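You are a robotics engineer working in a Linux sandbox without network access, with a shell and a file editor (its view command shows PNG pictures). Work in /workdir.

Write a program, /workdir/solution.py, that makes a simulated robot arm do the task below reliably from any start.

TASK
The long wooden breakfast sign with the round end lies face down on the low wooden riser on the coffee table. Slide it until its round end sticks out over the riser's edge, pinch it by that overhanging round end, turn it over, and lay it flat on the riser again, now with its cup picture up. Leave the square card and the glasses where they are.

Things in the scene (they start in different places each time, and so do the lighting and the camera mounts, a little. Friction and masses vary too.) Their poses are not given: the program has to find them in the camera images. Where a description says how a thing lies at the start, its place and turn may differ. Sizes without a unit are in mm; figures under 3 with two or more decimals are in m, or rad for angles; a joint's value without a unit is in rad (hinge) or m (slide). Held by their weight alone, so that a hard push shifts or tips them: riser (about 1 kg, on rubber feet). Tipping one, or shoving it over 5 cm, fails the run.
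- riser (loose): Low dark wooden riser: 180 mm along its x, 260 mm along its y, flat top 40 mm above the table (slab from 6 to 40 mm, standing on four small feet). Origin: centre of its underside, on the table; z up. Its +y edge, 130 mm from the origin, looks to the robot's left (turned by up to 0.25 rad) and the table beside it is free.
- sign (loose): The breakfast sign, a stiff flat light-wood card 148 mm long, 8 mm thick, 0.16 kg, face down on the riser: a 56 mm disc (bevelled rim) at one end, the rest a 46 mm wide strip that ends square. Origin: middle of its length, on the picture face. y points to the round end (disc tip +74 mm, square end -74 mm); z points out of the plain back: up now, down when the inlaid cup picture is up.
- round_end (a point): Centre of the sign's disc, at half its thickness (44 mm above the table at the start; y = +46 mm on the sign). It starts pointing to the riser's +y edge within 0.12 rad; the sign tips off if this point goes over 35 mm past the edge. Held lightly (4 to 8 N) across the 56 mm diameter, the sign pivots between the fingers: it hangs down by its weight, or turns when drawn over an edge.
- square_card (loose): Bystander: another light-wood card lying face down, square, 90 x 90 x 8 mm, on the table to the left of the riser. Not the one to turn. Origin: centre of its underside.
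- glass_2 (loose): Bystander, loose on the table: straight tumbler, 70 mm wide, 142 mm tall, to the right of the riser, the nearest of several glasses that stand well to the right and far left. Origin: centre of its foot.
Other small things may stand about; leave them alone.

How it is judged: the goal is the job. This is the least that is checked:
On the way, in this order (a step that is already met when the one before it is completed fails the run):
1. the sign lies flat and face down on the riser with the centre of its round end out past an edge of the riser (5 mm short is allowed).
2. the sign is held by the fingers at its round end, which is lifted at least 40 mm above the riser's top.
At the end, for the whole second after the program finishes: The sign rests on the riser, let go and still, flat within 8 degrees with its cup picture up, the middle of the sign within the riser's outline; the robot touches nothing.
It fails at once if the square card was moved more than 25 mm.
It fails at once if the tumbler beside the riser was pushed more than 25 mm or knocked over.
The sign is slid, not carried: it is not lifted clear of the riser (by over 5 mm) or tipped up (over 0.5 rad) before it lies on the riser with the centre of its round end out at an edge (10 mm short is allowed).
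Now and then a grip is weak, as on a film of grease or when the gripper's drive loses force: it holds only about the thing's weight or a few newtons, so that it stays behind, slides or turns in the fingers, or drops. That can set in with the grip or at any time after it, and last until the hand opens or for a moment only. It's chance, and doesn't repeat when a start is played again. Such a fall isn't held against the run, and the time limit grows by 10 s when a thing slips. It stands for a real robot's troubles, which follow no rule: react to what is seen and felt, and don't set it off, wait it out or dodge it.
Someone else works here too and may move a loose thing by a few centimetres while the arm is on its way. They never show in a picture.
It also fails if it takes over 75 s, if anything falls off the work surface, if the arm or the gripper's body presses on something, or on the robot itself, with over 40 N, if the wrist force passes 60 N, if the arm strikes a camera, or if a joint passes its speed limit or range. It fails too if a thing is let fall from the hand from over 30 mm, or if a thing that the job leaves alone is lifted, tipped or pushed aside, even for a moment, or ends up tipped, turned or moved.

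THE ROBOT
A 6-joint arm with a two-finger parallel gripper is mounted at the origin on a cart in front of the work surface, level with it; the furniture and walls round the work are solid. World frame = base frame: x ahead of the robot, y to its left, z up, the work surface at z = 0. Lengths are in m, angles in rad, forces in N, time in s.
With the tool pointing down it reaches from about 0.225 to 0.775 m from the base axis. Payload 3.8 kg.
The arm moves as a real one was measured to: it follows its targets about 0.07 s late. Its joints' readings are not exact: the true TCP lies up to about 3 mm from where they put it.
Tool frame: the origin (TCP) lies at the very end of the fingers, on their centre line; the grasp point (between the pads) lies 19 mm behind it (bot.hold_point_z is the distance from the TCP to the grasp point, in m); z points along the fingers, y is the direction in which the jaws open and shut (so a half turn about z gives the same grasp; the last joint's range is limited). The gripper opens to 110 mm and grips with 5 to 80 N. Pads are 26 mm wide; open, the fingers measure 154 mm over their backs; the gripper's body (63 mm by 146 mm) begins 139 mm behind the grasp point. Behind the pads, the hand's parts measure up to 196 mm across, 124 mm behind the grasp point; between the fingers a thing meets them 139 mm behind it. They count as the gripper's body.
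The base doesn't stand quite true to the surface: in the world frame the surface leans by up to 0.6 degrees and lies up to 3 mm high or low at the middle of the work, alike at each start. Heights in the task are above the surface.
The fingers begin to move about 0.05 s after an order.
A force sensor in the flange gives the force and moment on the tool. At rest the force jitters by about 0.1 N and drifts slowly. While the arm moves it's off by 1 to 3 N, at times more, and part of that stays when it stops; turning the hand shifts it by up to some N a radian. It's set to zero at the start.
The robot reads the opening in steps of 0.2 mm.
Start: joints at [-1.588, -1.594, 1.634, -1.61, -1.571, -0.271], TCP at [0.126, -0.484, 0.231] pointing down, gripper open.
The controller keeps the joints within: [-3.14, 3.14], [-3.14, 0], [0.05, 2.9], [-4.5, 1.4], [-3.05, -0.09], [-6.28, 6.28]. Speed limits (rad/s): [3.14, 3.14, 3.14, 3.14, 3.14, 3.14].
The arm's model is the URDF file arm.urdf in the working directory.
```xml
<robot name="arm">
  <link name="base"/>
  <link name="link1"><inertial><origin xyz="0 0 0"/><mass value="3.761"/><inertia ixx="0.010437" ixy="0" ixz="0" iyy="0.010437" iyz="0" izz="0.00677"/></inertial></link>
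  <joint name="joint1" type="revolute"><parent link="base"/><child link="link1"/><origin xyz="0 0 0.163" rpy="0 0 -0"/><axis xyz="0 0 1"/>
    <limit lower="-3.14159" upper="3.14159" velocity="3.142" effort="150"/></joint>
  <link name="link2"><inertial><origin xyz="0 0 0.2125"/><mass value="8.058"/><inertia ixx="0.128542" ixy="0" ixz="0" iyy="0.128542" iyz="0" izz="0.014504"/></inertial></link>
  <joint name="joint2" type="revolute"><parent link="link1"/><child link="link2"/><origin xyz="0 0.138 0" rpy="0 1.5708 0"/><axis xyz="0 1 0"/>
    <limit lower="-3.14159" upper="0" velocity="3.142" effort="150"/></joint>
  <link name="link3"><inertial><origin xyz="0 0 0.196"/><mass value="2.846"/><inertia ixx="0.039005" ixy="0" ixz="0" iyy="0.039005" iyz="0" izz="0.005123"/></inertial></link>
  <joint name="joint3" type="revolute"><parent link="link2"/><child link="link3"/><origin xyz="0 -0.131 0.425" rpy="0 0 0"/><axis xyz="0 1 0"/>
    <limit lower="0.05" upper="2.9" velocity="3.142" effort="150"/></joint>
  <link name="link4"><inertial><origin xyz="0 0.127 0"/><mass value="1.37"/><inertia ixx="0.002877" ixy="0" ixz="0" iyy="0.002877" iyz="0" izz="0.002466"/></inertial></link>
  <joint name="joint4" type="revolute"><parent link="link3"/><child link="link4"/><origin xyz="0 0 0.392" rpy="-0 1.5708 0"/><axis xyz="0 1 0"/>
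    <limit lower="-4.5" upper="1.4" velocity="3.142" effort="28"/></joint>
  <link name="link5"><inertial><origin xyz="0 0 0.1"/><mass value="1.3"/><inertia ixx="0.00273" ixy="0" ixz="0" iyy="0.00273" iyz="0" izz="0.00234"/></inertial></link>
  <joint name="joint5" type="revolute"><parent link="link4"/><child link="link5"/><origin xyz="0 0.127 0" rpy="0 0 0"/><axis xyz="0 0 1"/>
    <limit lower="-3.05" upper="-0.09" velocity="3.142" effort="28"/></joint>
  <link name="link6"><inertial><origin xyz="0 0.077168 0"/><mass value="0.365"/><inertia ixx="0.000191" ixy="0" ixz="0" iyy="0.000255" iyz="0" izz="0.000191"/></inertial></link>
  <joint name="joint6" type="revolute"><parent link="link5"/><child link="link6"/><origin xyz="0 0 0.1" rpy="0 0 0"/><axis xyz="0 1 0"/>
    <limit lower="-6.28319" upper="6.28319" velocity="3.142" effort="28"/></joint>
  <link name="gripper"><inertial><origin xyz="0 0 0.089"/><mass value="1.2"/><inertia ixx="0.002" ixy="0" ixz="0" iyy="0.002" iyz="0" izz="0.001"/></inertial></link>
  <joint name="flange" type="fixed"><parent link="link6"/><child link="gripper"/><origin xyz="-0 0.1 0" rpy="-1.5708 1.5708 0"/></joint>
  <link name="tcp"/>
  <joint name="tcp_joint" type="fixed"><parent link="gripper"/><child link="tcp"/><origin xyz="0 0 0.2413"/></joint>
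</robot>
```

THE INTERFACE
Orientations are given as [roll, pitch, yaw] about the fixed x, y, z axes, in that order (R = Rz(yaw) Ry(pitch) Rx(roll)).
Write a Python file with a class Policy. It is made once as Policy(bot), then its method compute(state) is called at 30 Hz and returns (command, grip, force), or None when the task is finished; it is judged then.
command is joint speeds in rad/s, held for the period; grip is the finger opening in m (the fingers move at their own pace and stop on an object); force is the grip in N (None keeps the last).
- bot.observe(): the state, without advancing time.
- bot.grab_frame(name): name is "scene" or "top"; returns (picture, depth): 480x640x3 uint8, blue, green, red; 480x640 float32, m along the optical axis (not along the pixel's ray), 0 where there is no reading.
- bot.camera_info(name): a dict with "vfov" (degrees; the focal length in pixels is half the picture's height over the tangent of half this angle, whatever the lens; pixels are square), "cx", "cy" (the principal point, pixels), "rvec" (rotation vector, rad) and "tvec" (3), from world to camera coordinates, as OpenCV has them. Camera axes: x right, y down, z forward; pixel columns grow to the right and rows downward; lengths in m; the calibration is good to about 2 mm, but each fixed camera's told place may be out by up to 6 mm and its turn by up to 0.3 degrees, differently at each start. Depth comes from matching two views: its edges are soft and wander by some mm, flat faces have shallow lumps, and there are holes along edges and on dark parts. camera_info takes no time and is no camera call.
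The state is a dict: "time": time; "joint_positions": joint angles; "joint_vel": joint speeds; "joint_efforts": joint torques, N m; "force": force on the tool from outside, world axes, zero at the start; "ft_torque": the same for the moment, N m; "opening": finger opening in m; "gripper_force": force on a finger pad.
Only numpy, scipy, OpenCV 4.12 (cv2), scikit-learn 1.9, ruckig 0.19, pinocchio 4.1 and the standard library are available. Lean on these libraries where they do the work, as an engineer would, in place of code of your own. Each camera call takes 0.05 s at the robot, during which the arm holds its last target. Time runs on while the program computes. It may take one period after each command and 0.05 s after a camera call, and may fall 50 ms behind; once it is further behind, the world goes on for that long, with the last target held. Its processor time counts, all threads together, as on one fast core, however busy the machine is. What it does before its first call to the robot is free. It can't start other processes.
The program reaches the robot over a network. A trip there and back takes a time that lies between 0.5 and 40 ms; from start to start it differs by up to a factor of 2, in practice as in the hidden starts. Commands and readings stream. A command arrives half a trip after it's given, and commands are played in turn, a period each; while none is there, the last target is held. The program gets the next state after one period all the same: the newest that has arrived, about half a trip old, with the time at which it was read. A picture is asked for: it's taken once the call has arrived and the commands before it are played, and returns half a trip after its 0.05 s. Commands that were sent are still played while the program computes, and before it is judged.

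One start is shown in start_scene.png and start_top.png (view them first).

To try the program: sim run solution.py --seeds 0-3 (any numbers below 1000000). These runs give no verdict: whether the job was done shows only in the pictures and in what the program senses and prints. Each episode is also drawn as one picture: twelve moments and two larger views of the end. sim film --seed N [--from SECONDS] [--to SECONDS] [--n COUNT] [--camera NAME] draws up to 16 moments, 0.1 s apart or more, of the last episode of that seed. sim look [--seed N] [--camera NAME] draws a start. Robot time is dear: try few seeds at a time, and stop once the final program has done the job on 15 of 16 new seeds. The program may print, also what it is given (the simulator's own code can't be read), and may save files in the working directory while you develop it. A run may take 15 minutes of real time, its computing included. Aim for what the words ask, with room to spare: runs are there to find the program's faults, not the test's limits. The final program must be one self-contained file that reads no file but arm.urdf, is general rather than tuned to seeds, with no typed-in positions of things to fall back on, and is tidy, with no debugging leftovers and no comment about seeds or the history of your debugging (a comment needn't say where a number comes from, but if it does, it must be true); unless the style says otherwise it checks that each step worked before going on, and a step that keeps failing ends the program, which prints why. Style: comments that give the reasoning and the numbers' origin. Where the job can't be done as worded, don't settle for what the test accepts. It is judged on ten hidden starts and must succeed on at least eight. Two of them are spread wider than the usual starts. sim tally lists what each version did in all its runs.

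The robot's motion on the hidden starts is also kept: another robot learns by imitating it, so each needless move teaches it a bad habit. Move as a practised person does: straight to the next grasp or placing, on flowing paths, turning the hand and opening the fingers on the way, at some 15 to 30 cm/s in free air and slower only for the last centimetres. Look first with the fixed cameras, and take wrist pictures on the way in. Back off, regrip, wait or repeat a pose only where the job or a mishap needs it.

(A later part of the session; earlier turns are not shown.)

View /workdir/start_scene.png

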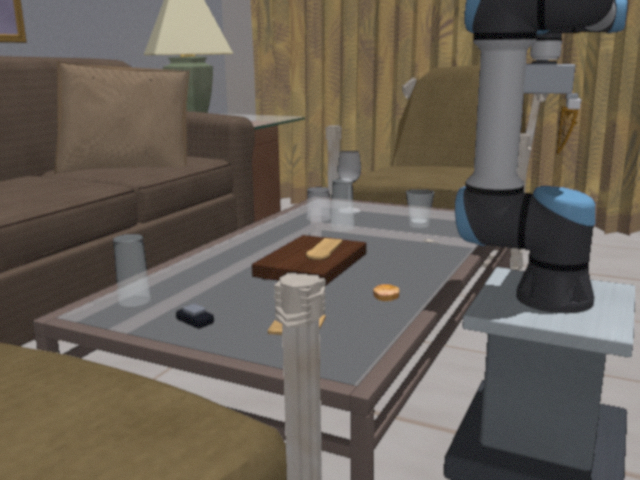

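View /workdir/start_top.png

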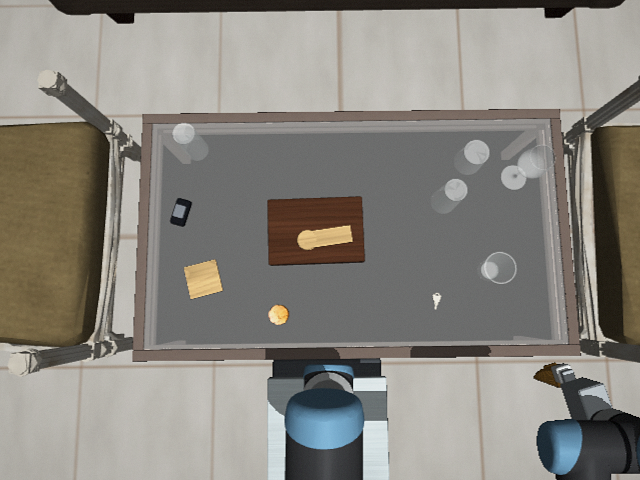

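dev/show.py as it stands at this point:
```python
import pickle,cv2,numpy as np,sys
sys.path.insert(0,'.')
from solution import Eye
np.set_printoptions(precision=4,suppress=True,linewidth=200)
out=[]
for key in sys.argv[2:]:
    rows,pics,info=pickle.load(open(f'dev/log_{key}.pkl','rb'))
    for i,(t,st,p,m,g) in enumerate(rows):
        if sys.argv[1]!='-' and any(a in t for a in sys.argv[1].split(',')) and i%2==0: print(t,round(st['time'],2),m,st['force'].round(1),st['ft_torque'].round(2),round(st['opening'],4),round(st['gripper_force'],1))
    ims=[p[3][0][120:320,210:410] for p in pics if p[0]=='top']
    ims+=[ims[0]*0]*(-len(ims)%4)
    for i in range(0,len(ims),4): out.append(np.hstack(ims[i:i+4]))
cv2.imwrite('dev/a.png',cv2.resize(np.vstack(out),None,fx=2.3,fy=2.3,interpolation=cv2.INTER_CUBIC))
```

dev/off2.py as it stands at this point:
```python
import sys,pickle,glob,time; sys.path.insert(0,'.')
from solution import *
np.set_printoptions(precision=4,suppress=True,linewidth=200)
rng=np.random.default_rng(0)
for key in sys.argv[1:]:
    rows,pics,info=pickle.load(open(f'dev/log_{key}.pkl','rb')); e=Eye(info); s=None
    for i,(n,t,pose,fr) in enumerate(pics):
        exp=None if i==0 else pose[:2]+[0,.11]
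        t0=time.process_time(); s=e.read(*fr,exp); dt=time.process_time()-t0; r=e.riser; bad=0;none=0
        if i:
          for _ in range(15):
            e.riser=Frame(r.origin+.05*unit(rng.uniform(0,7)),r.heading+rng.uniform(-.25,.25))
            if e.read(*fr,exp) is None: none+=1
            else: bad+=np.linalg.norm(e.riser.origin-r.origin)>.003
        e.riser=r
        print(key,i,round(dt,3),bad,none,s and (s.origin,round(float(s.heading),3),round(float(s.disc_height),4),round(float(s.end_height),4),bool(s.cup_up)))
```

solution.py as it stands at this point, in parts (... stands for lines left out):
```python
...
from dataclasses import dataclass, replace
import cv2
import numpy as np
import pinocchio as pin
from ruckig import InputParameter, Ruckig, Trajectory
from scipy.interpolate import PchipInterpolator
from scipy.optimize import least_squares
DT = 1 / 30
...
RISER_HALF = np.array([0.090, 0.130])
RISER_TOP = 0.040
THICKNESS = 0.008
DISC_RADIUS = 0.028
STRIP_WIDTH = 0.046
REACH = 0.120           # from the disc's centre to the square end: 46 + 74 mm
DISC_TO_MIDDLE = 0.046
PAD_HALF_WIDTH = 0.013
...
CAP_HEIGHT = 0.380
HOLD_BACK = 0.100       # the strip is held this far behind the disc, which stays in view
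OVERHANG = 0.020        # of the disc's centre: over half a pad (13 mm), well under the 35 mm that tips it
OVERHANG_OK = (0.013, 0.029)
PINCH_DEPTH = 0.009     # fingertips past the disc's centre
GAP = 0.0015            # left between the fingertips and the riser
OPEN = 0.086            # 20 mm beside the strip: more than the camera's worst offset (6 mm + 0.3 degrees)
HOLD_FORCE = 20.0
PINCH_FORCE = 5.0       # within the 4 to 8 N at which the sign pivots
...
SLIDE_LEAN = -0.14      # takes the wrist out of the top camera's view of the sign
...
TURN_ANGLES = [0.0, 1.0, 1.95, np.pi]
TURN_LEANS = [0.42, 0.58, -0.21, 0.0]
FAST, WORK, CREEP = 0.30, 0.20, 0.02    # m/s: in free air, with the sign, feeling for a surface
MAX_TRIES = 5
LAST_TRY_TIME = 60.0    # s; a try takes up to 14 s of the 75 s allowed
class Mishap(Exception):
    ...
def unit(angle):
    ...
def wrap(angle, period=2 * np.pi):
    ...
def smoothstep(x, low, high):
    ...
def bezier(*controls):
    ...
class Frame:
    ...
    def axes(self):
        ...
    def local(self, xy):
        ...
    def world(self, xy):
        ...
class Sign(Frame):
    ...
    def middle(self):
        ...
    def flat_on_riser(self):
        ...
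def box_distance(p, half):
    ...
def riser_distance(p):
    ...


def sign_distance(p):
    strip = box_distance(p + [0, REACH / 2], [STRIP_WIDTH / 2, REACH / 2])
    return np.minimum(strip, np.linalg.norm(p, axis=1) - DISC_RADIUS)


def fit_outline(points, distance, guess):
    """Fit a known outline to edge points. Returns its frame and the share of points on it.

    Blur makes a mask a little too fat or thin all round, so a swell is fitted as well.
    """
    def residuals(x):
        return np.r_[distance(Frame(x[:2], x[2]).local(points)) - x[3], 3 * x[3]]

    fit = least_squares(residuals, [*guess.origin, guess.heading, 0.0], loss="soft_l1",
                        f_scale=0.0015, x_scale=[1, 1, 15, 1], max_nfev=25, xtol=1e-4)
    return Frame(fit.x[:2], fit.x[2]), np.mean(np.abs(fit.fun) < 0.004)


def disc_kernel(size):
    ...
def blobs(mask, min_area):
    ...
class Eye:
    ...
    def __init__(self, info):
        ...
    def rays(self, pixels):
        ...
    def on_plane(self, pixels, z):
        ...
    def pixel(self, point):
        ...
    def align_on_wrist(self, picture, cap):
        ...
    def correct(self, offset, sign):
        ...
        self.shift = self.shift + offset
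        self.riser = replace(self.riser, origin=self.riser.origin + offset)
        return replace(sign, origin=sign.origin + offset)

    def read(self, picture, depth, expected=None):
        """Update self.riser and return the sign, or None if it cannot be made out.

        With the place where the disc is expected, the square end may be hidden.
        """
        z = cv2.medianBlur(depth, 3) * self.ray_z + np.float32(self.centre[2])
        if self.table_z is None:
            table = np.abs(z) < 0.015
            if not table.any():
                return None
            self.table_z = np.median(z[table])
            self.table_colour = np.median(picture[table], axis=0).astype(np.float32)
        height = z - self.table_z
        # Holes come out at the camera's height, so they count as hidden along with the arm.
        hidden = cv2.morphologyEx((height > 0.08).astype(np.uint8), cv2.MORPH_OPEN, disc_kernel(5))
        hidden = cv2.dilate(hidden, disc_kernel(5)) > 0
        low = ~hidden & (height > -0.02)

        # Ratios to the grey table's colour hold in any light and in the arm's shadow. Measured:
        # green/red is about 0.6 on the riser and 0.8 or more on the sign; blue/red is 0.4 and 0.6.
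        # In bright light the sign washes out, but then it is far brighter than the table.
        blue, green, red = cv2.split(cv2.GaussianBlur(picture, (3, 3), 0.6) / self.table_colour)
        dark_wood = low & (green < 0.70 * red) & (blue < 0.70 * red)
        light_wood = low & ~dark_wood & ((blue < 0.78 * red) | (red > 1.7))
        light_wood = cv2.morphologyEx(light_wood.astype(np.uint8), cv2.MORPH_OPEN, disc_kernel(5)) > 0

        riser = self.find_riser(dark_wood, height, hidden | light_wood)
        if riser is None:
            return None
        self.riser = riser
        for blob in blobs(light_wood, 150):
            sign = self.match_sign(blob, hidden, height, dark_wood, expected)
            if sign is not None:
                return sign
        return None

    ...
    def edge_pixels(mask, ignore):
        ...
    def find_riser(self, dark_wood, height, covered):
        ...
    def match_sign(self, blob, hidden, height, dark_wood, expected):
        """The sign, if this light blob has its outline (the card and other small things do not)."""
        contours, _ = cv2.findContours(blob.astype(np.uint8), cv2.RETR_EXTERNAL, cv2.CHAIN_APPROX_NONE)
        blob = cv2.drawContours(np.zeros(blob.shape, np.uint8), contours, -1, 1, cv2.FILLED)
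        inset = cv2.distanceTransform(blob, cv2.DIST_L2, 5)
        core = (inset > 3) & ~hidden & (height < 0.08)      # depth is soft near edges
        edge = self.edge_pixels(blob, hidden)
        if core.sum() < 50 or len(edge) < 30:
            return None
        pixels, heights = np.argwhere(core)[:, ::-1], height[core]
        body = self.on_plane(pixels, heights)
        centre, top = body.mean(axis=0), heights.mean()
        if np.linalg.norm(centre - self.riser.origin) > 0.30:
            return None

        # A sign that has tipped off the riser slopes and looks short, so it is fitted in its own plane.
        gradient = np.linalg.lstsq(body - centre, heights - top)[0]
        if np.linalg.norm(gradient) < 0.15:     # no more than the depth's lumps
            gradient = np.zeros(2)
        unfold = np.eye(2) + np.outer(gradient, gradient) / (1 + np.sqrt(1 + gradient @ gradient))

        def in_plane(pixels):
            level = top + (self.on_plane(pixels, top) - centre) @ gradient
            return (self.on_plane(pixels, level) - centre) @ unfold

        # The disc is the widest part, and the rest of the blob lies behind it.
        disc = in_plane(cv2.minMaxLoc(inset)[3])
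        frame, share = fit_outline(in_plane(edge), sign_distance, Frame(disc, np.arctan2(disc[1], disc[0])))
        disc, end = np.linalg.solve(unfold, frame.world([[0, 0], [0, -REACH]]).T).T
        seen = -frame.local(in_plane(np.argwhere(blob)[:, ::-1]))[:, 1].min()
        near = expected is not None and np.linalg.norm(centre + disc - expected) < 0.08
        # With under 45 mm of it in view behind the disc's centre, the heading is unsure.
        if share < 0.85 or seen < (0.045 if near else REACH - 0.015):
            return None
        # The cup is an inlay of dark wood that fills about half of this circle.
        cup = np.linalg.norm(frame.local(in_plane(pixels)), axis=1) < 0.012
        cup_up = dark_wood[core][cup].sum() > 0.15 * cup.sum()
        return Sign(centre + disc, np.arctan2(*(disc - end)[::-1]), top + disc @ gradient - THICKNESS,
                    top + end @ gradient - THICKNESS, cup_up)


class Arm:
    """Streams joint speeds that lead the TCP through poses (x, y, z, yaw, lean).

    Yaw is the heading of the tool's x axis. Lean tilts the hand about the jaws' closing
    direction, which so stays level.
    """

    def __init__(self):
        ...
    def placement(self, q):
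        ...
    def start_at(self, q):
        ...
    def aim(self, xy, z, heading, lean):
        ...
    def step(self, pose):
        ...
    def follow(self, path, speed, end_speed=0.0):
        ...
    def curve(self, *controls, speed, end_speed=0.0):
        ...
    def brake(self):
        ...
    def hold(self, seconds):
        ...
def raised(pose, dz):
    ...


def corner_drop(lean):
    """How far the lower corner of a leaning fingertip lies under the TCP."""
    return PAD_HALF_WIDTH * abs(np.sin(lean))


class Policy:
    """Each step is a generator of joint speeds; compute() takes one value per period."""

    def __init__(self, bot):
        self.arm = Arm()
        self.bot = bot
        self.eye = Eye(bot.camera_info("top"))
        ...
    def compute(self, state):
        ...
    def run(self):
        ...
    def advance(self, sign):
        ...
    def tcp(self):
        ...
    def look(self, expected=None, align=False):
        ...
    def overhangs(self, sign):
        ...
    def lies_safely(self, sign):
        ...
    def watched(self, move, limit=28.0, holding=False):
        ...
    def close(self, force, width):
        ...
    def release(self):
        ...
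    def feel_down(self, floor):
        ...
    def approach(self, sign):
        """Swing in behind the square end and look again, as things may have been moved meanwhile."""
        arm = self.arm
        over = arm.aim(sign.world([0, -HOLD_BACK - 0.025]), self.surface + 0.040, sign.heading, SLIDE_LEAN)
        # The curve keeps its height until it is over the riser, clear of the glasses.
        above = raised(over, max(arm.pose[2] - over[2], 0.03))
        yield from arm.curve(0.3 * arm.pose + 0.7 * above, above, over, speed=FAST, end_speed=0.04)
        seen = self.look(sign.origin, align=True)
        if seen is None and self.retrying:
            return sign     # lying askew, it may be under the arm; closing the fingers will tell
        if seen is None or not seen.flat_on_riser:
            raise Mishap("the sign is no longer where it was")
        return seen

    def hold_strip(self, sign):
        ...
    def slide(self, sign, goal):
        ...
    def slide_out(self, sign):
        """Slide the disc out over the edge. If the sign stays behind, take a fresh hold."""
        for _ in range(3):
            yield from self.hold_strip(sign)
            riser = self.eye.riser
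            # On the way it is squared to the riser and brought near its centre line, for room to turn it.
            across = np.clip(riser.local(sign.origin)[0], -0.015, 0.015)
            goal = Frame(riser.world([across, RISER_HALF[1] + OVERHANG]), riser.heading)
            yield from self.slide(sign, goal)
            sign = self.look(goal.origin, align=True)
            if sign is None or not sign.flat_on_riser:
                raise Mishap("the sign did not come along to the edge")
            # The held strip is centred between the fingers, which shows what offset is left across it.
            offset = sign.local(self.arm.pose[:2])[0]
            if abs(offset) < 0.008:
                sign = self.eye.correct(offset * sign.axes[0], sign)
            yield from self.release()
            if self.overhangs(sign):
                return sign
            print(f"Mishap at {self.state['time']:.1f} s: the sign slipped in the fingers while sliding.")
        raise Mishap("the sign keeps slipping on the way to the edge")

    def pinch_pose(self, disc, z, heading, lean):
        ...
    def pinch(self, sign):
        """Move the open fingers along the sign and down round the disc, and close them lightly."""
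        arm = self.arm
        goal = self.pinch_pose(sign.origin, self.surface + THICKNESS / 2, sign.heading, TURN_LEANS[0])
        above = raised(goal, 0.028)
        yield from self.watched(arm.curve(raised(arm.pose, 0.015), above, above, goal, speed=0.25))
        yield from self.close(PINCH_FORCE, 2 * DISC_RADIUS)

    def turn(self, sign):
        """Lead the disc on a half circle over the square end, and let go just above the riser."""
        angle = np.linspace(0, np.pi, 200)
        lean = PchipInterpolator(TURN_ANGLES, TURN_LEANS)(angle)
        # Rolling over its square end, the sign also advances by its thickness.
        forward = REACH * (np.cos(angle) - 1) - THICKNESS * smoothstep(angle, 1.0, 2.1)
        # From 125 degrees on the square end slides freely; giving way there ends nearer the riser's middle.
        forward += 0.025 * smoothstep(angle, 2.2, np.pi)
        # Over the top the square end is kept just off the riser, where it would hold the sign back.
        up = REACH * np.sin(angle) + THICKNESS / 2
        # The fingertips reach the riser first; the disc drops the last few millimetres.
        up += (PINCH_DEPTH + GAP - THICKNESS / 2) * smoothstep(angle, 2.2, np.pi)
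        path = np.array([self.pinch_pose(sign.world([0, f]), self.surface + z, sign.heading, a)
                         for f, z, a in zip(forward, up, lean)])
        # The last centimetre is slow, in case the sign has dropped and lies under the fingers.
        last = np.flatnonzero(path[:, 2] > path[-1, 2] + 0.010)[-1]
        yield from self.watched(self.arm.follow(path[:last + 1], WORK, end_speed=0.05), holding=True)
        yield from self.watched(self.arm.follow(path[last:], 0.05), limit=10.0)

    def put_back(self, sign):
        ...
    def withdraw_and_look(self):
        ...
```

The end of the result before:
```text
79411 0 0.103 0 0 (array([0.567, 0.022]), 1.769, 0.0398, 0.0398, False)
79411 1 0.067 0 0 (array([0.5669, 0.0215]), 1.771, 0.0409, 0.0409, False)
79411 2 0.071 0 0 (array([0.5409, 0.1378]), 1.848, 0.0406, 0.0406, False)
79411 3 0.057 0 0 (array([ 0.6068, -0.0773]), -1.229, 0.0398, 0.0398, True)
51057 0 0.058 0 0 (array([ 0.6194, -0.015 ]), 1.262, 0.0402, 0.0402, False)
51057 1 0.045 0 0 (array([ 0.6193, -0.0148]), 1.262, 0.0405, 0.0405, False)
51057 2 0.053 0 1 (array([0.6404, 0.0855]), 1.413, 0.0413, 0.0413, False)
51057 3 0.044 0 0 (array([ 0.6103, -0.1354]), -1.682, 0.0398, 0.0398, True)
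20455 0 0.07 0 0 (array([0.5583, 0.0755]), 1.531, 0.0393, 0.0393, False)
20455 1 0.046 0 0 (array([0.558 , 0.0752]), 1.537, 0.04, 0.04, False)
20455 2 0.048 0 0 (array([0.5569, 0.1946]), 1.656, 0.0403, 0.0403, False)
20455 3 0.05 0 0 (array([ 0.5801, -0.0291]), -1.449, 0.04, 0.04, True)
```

```bash
cd /workdir; cat solution.py dev/log.py > dev/t.py; sim run dev/t.py --seeds 4-9 | cut -c1-200
```

```text
seed 4: ran (12.62 s)
  peaks (forces smoothed over 0.04 s; joint_speed as a share of its limit): {'wrist_N': 6.86, 'joint_speed': 0.29}
  printed:
     look 0.0 disc [ 0.5957 -0.0054] h 1.2786 inriser [0.0112 0.0283] -0.0772 z [0.0394 0.0394] cup 0 hand [0.3123 0.5937] shift [0. 0.] surf 0.04
     look 2.7 disc [ 0.6025 -0.0063] h 1.279 inriser [0.0114 0.0294] -0.077 z [0.0381 0.0381] cup 0 hand [0.0069 0.1261] shift [ 0.0066 -0.0009] surf 0.04
     look 5.3 disc [0.6286 0.1115] h 1.3784 inriser [0.0117 0.1481] 0.0191 z [0.0395 0.0395] cup 0 hand [0.0026 0.1   ] shift [ 0.0069 -0.0001] surf 0.0379
     look 11.2 disc [ 0.5821 -0.1065] h -1.762 inriser [ 0.0151 -0.0745] -3.1201 z [0.0394 0.0394] cup 1 hand [-0.179  -0.0351] shift [0.0044 0.0004] surf 0.0379
    Done: the sign lies on the riser with its cup up.
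    log 41481
seed 5: ran (12.37 s, 0.07 s of it while the program computed)
  peaks (forces smoothed over 0.04 s; joint_speed as a share of its limit): {'wrist_N': 5.04, 'joint_speed': 0.29}
  printed:
     look 0.0 disc [0.5027 0.0178] h 1.3599 inriser [-0.0211  0.0285] -0.0999 z [0.0413 0.0413] cup 0 hand [0.2638 0.5697] shift [0. 0.] surf 0.04
     look 2.6 disc [0.5049 0.018 ] h 1.3542 inriser [-0.0212  0.029 ] -0.107 z [0.0414 0.0414] cup 0 hand [0.0013 0.1256] shift [0.0021 0.0005] surf 0.04
     look 5.2 disc [0.5247 0.1378] h 1.501 inriser [-0.0148  0.1489] 0.0383 z [0.0409 0.0409] cup 0 hand [0.0044 0.1001] shift [0.0022 0.001 ] surf 0.0385
     look 11.0 disc [ 0.5018 -0.0843] h -1.6447 inriser [-0.0088 -0.0741] -3.1071 z [0.0412 0.0412] cup 1 hand [-0.1594 -0.0119] shift [-0.0022  0.0013] surf 0.0385
    Done: the sign lies on the riser with its cup up.
    log 06116
seed 6: ran (13.04 s)
  peaks (forces smoothed over 0.04 s; joint_speed as a share of its limit): {'wrist_N': 4.84, 'joint_speed': 0.29}
  printed:
     look 0.0 disc [0.6902 0.1007] h 1.4701 inriser [0.0325 0.0416] -0.0395 z [0.0385 0.0385] cup 0 hand [0.503  0.6384] shift [0. 0.] surf 0.04
     look 3.2 disc [0.6887 0.1024] h 1.4687 inriser [0.0321 0.0415] -0.0434 z [0.0397 0.0397] cup 0 hand [-0.0019  0.1266] shift [-0.0012  0.0025] surf 0.04
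     look 5.7 disc [0.6789 0.2115] h 1.533 inriser [0.0137 0.1492] 0.0229 z [0.0405 0.0405] cup 0 hand [0.003  0.0998] shift [0.0001 0.0022] surf 0.0383
     look 11.7 disc [ 0.6671 -0.0114] h -1.6006 inriser [ 0.0185 -0.074 ] -3.1129 z [0.0386 0.0386] cup 1 hand [-0.2214 -0.0064] shift [-0.0028  0.0023] surf 0.0383
    Done: the sign lies on the riser with its cup up.
    log 80770
seed 7: ran (14.67 s, 0.07 s of it while the program computed)
  peaks (forces smoothed over 0.04 s; joint_speed as a share of its limit): {'wrist_N': 4.89, 'joint_speed': 0.28}
  printed:
     look 0.0 disc [0.5692 0.178 ] h 1.5184 inriser [-0.0149  0.0532] 0.0818 z [0.0412 0.0412] cup 0 hand [0.4084 0.6843] shift [0. 0.] surf 0.04
     look 3.2 disc [0.5697 0.1789] h 1.5168 inriser [-0.015   0.0538] 0.08 z [0.0413 0.0413] cup 0 hand [0.0002 0.1259] shift [0.0005 0.0011] surf 0.04
     look 5.6 None
    Mishap at 5.6 s: the sign did not come along to the edge.
     look 7.1 disc [0.5831 0.2759] h 1.4788 inriser [-0.0158  0.1505] 0.045 z [0.0416 0.0416] cup 0 hand [0.1824 0.118 ] shift [0.0012 0.0013] surf 0.0385
     look 13.3 disc [0.5665 0.0525] h -1.6357 inriser [-0.0021 -0.0729] -3.0738 z [0.0413 0.0413] cup 1 hand [-0.1796 -0.0104] shift [0.0012 0.0013] surf 0.0385
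    Done: the sign lies on the riser with its cup up.
    log 86299
seed 8: ran (13.12 s)
  peaks (forces smoothed over 0.04 s; joint_speed as a share of its limit): {'wrist_N': 6.67, 'joint_speed': 0.3}
  printed:
     look 0.0 disc [ 0.6886 -0.0135] h 1.6878 inriser [0.026  0.0283] -0.0256 z [0.0394 0.0394] cup 0 hand [0.6141 0.4015] shift [0. 0.] surf 0.04
     look 3.0 disc [ 0.6886 -0.0079] h 1.6874 inriser [0.0262 0.0293] -0.0221 z [0.0382 0.0382] cup 0 hand [0.0006 0.1305] shift [-0.0003  0.0058] surf 0.04
     look 5.7 disc [0.662  0.1107] h 1.7297 inriser [0.0164 0.1509] 0.0135 z [0.0386 0.0386] cup 0 hand [0.0033 0.1004] shift [0.0007 0.0048] surf 0.0378
     look 11.7 disc [ 0.6923 -0.112 ] h -1.4013 inriser [ 0.0171 -0.0742] -3.1176 z [0.039 0.039] cup 1 hand [-0.2305  0.0414] shift [-0.0025  0.0043] surf 0.0378
    Done: the sign lies on the riser with its cup up.
    log 34389
seed 9: ran (12.85 s)
  peaks (forces smoothed over 0.04 s; joint_speed as a share of its limit): {'wrist_N': 7.36, 'joint_speed': 0.3}
  printed:
     look 0.0 disc [ 0.666  -0.0651] h 1.8104 inriser [0.0104 0.0541] 0.1045 z [0.0393 0.0393] cup 0 hand [0.6244 0.2786] shift [0. 0.] surf 0.04
     look 2.9 disc [ 0.6595 -0.0641] h 1.8072 inriser [0.0103 0.0547] 0.1048 z [0.0397 0.0397] cup 0 hand [-0.0065  0.1275] shift [-0.0065  0.0012] surf 0.04
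     look 5.4 disc [0.6481 0.0298] h 1.7289 inriser [0.0115 0.1499] 0.019 z [0.0395 0.0395] cup 0 hand [0.0037 0.0993] shift [-0.0056  0.    ] surf 0.0378
     look 11.5 disc [ 0.6775 -0.1922] h -1.4011 inriser [ 0.0135 -0.074 ] -3.11 z [0.0393 0.0393] cup 1 hand [-0.225   0.0398] shift [-0.0093 -0.0005] surf 0.0378
    Done: the sign lies on the riser with its cup up.
    log 22017
seed 4 drawn, picture: /workdir/pics/film_18_4.png
seed 5 drawn, picture: /workdir/pics/film_18_5.png
seed 6 drawn, picture: /workdir/pics/film_18_6.png
seed 7 drawn, picture: /workdir/pics/film_18_7.png
seed 8 drawn, picture: /workdir/pics/film_18_8.png
seed 9 drawn, picture: /workdir/pics/film_18_9.png
6 run
```

```bash
cd /workdir; sed -i 's/\[120:320,210:410\]/[100:320,160:380]/; s/fx=2.3,fy=2.3/fx=2,fy=2/' dev/show.py; python dev/show.py - 86299 80770
```

View /workdir/dev/a.png

View /workdir/pics/film_18_7.png

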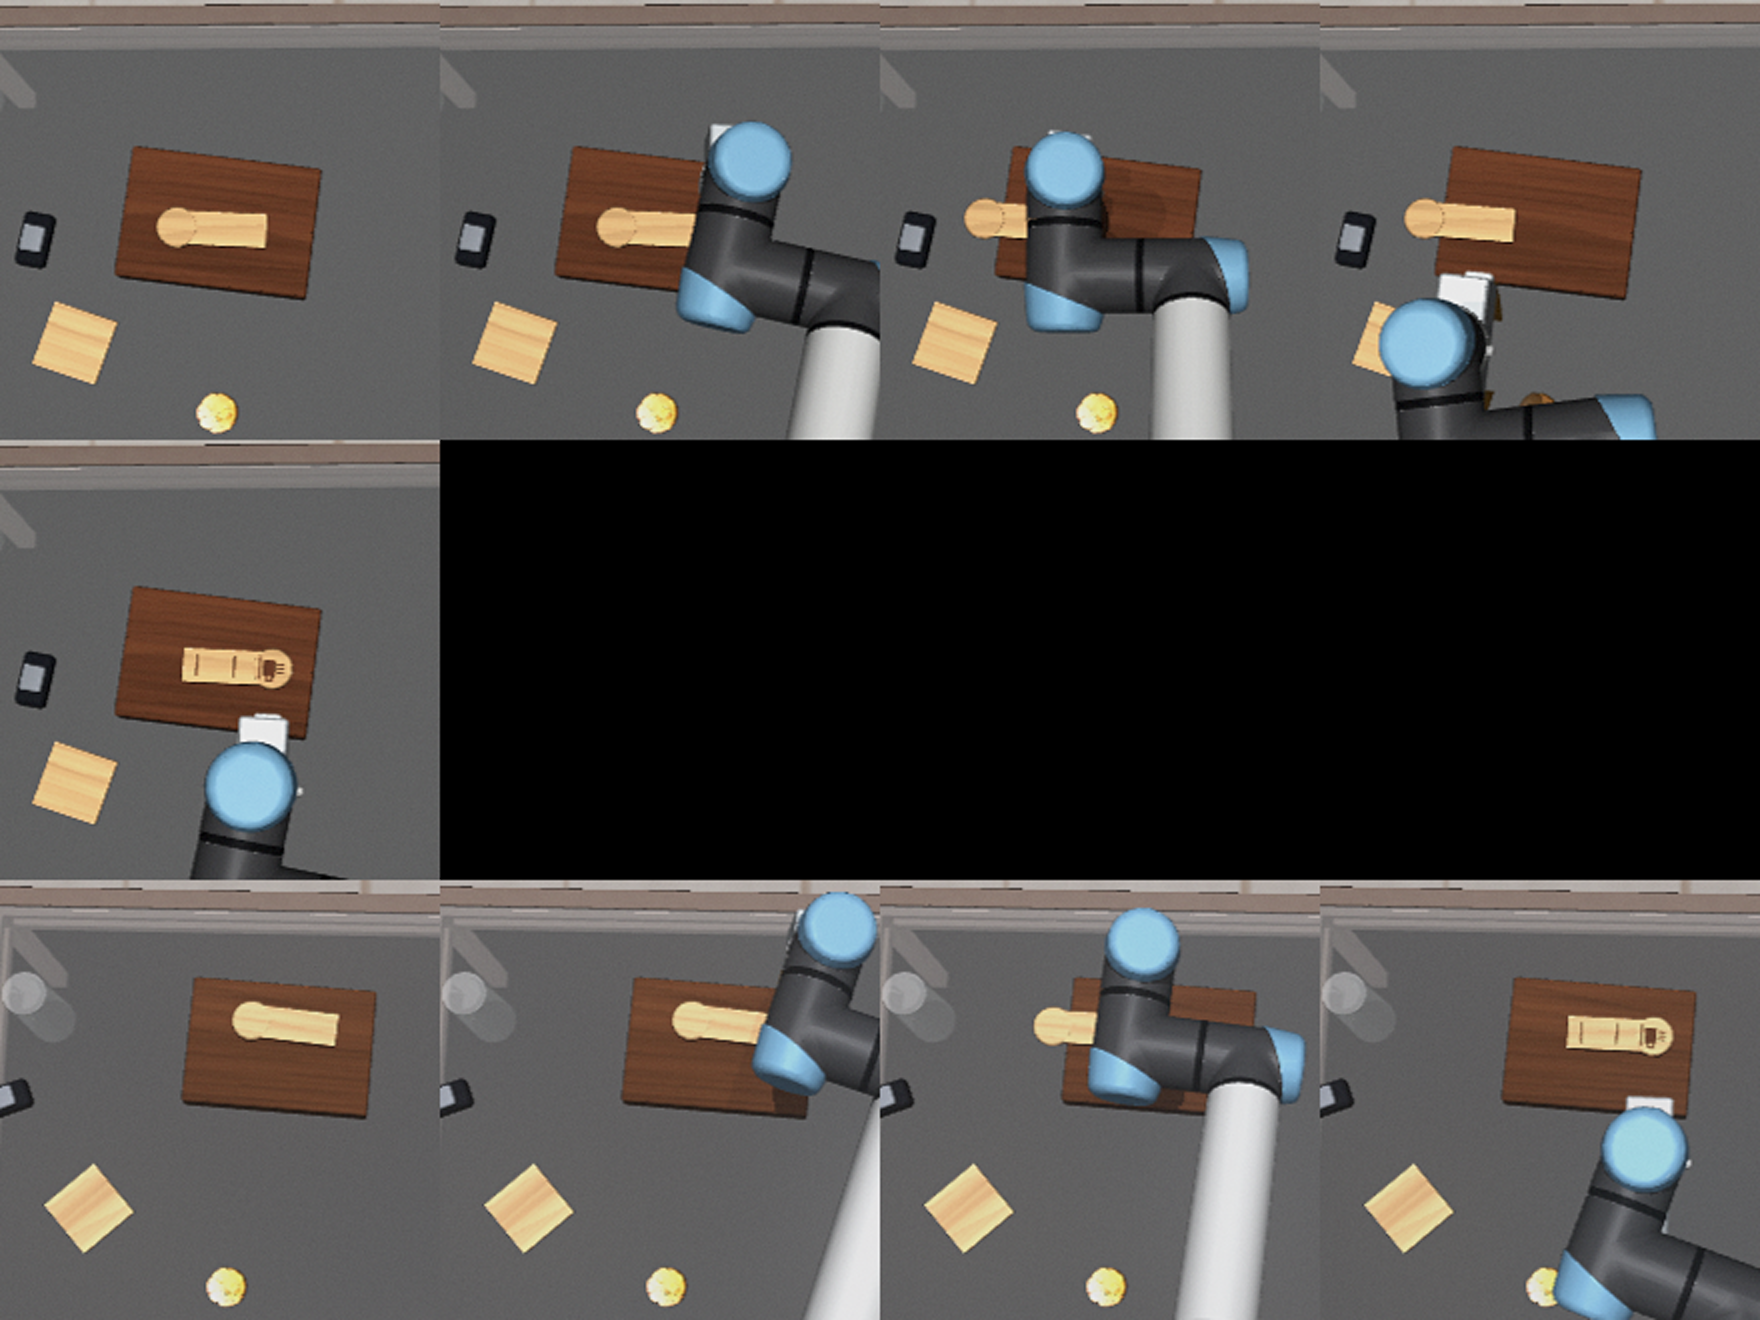

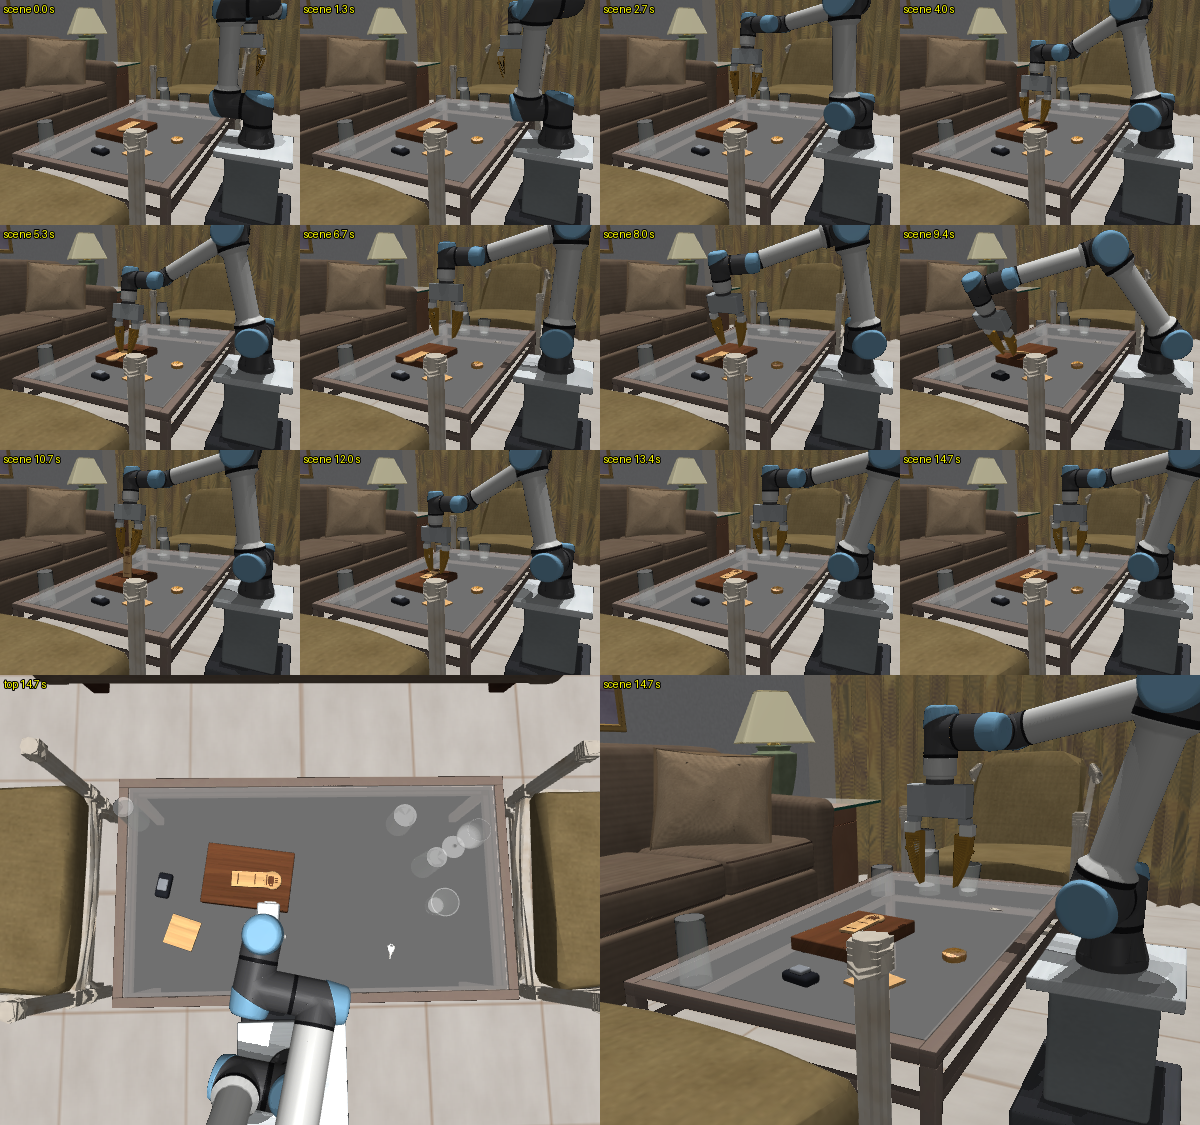

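```bash
cd /workdir; cat > dev/reach.py <<'E'
import sys,pickle; sys.path.insert(0,'.')
from solution import *
q0=np.array([-1.588,-1.594,1.634,-1.61,-1.571,-0.271]); info=pickle.load(open('dev/cap0.pkl','rb'))['top_info']
class B:
    def camera_info(s,n): return info
for x,y,h in [(.45,-.1,0),(.58,0,0),(.66,.06,-.06),(.66,.13,0),(.66,.13,-.25),(.69,.05,-.25),(.69,.15,0),(.69,.15,-.25),(.72,.1,-.2),(.69,-.12,-.25),(.69,.15,.25)]:
    p=Policy(B()); p.arm.start_at(q0); p.state=dict(force=np.zeros(3),opening=.053,gripper_force=30,time=0)
    r=Frame(np.array([x,y]),np.pi/2+h); s=Frame(r.world([.015,.15]),r.heading); a=p.arm
    list(a.curve(a.aim(s.world([0,-.1]),.042,s.heading,-.14),speed=.3)); q3=[];v=[];err=[]
    for g in (p.pinch(s),p.turn(s)):
        for u in g: q3.append(a.q[2]); v.append(abs(u).max()); err.append(np.linalg.norm(a.placement(a.q).translation-a.pose[:3]))
    print(x,y,h,'r',round(np.linalg.norm(s.origin),3),'q3',round(min(q3),2),'v',round(max(v),2),'err',round(max(err),4))
E
python dev/reach.py
```

```text
0.45 -0.1 0 r 0.468 q3 1.8 v 1.03 err 0.0
0.58 0 0 r 0.614 q3 1.45 v 0.92 err 0.0
0.66 0.06 -0.06 r 0.715 q3 0.98 v 0.91 err 0.0
0.66 0.13 0 r 0.731 q3 0.87 v 0.9 err 0.0
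0.66 0.13 -0.25 r 0.762 q3 0.38 v 1.56 err 0.0
0.69 0.05 -0.25 r 0.766 q3 0.51 v 1.29 err 0.0
0.69 0.15 0 r 0.766 q3 0.64 v 1.03 err 0.0
0.69 0.15 -0.25 r 0.797 q3 0.1 v 2.5 err 0.158
0.72 0.1 -0.2 r 0.803 q3 0.1 v 2.5 err 0.1488
0.69 -0.12 -0.25 r 0.742 q3 0.91 v 0.92 err 0.0
0.69 0.15 0.25 r 0.731 q3 1.05 v 0.93 err 0.0
```

```bash
cd /workdir; python - <<'E'
s=open('solution.py').read()
def rep(a,b):
    global s
    assert s.count(a)==1,a
    s=s.replace(a,b)
def between(a,b,new):
    global s
    i=s.index(a); j=s.index(b,i); s=s[:i]+new+s[j:]
rep('''class Policy:''','''def turn_leans(sign):
    """Near the end of the arm's reach (0.775 m) the wrist cannot lean so far out; the swing is set back."""
    back = 0.3 * smoothstep(np.linalg.norm(sign.origin), 0.72, 0.79)
    return TURN_LEANS - back * np.array([1, 1, 1, 0])


class Policy:''')
rep("sign.heading, TURN_LEANS[0])","sign.heading, turn_leans(sign)[0])")
rep("(TURN_ANGLES, TURN_LEANS)","(TURN_ANGLES, turn_leans(sign))")
rep("With the place where the disc is expected, the square end may be hidden.","Given the Frame where it is expected, part of the strip may be hidden.")
rep('''def fit_outline(points, distance, guess):''','''def fit_outline(points, distance, guess, keep_heading=False):''')
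rep('''        return np.r_[distance(Frame(x[:2], x[2]).local(points)) - x[3], 3 * x[3]]
''','''        misses = distance(Frame(x[:2], x[2]).local(points)) - x[3]
        return np.r_[misses, 3 * x[3], 10 * keep_heading * (x[2] - guess.heading)]
''')
between("        # The disc is the widest part","        # The cup is an inlay",'''        # The disc is the widest part, and the rest of the blob lies behind it.
        disc, edge = in_plane(cv2.minMaxLoc(inset)[3]), in_plane(edge)
        length = 2 * DISC_RADIUS + np.linalg.norm(edge[:, None] - edge[::3], axis=2).max()
        frame, share = fit_outline(edge, sign_distance, Frame(disc, np.arctan2(disc[1], disc[0])))
        seen = -frame.local(edge)[:, 1].min()      # how much of the strip shows
        if share < 0.85 or seen < REACH - 0.015:
            if expected is None:
                return None
            allowed = 0.08      # "a few centimetres" that it may have been moved
            if share < 0.85 or seen < 0.045:
                # Little more than the disc shows, which tells no heading: it can only confirm what is expected.
                guess = Frame(expected.origin - centre, expected.heading)
                frame, share = fit_outline(edge, sign_distance, guess, keep_heading=True)
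                allowed = 0.012
            if share < 0.85 or np.linalg.norm(centre + frame.origin - expected.origin) > allowed:
                return None
        disc, end = np.linalg.solve(unfold, frame.world([[0, 0], [0, -REACH]]).T).T
''')
rep("        length = 2 * DISC_RADIUS + np.linalg.norm(edge[:, None] - edge[::3], axis=2).max()\n","")
rep("self.look(sign.origin, align","self.look(sign, align"); rep("self.look(goal.origin, align","self.look(goal, align")
open('solution.py','w').write(s)
E
python dev/reach.py
cat > dev/off2.py <<'E'
import sys,pickle,glob,time; sys.path.insert(0,'.')
from solution import *
np.set_printoptions(precision=4,suppress=True,linewidth=200)
for key in sys.argv[1:]:
    rows,pics,info=pickle.load(open(f'dev/log_{key}.pkl','rb')); e=Eye(info); s=e.read(*pics[0][3])
    n,t,pose,(im,dp)=pics[2]; exp=Frame(e.riser.world([np.clip(e.riser.local(s.origin)[0],-.015,.015),.15]),e.riser.heading)
    for cut in (.2,.04,.02,.005,-.005):
        d=dp.copy(); u=int(e.pixel(np.r_[exp.world([0,-cut]),.048])[0]); d[:,u+2:u+30]=.9
        s=e.read(im,d,exp); print(key,cut,s and (exp.local(s.origin),round(s.heading-exp.heading,3),s.flat_on_riser,s.cup_up))
    print('  end',e.read(*pics[-1][3]))
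E
python dev/off2.py 86299 80770 79411
```

```text
0.45 -0.1 0 r 0.468 q3 1.8 v 1.03 err 0.0
0.58 0 0 r 0.614 q3 1.45 v 0.92 err 0.0
0.66 0.06 -0.06 r 0.715 q3 0.98 v 0.91 err 0.0
0.66 0.13 0 r 0.731 q3 0.88 v 0.91 err 0.0
0.66 0.13 -0.25 r 0.762 q3 0.7 v 1.2 err 0.0
0.69 0.05 -0.25 r 0.766 q3 0.77 v 0.96 err 0.0
0.69 0.15 0 r 0.766 q3 0.82 v 0.9 err 0.0
0.69 0.15 -0.25 r 0.797 q3 0.59 v 1.16 err 0.0
0.72 0.1 -0.2 r 0.803 q3 0.6 v 0.99 err 0.0
0.69 -0.12 -0.25 r 0.742 q3 0.94 v 0.9 err 0.0
0.69 0.15 0.25 r 0.731 q3 1.06 v 0.93 err 0.0
86299 0.2 (array([0.0002, 0.0009]), np.float64(0.0), np.True_, np.False_)
86299 0.04 (array([0.0001, 0.0008]), np.float64(0.0), np.True_, np.False_)
86299 0.02 (array([-0.0003,  0.0009]), np.float64(0.0), np.True_, np.False_)
86299 0.005 None
86299 -0.005 None
  end Sign(origin=array([0.5653, 0.0512]), heading=np.float64(-1.635658749495305), disc_height=np.float64(0.04125137758255005), end_height=np.float64(0.04125137758255005), cup_up=np.True_)
80770 0.2 (array([-0.0004, -0.0007]), np.float64(0.0), np.True_, np.False_)
80770 0.04 (array([-0.0006, -0.0005]), np.float64(0.0), np.True_, np.False_)
80770 0.02 (array([-0.0007, -0.0004]), np.float64(-0.0), np.True_, np.False_)
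80770 0.005 None
80770 -0.005 None
  end Sign(origin=array([ 0.6699, -0.0137]), heading=np.float64(-1.6006320768035218), disc_height=np.float64(0.03860603776574135), end_height=np.float64(0.03860603776574135), cup_up=np.True_)
79411 0.2 (array([ 0.0002, -0.0009]), np.float64(0.054), np.True_, np.False_)
79411 0.04 (array([ 0.0006, -0.0009]), np.float64(0.0), np.True_, np.False_)
79411 0.02 (array([ 0.0002, -0.0007]), np.float64(0.0), np.True_, np.False_)
79411 0.005 None
79411 -0.005 None
  end Sign(origin=array([ 0.6068, -0.0773]), heading=np.float64(-1.2291389087555404), disc_height=np.float64(0.039805070877075195), end_height=np.float64(0.039805070877075195), cup_up=np.True_)
```

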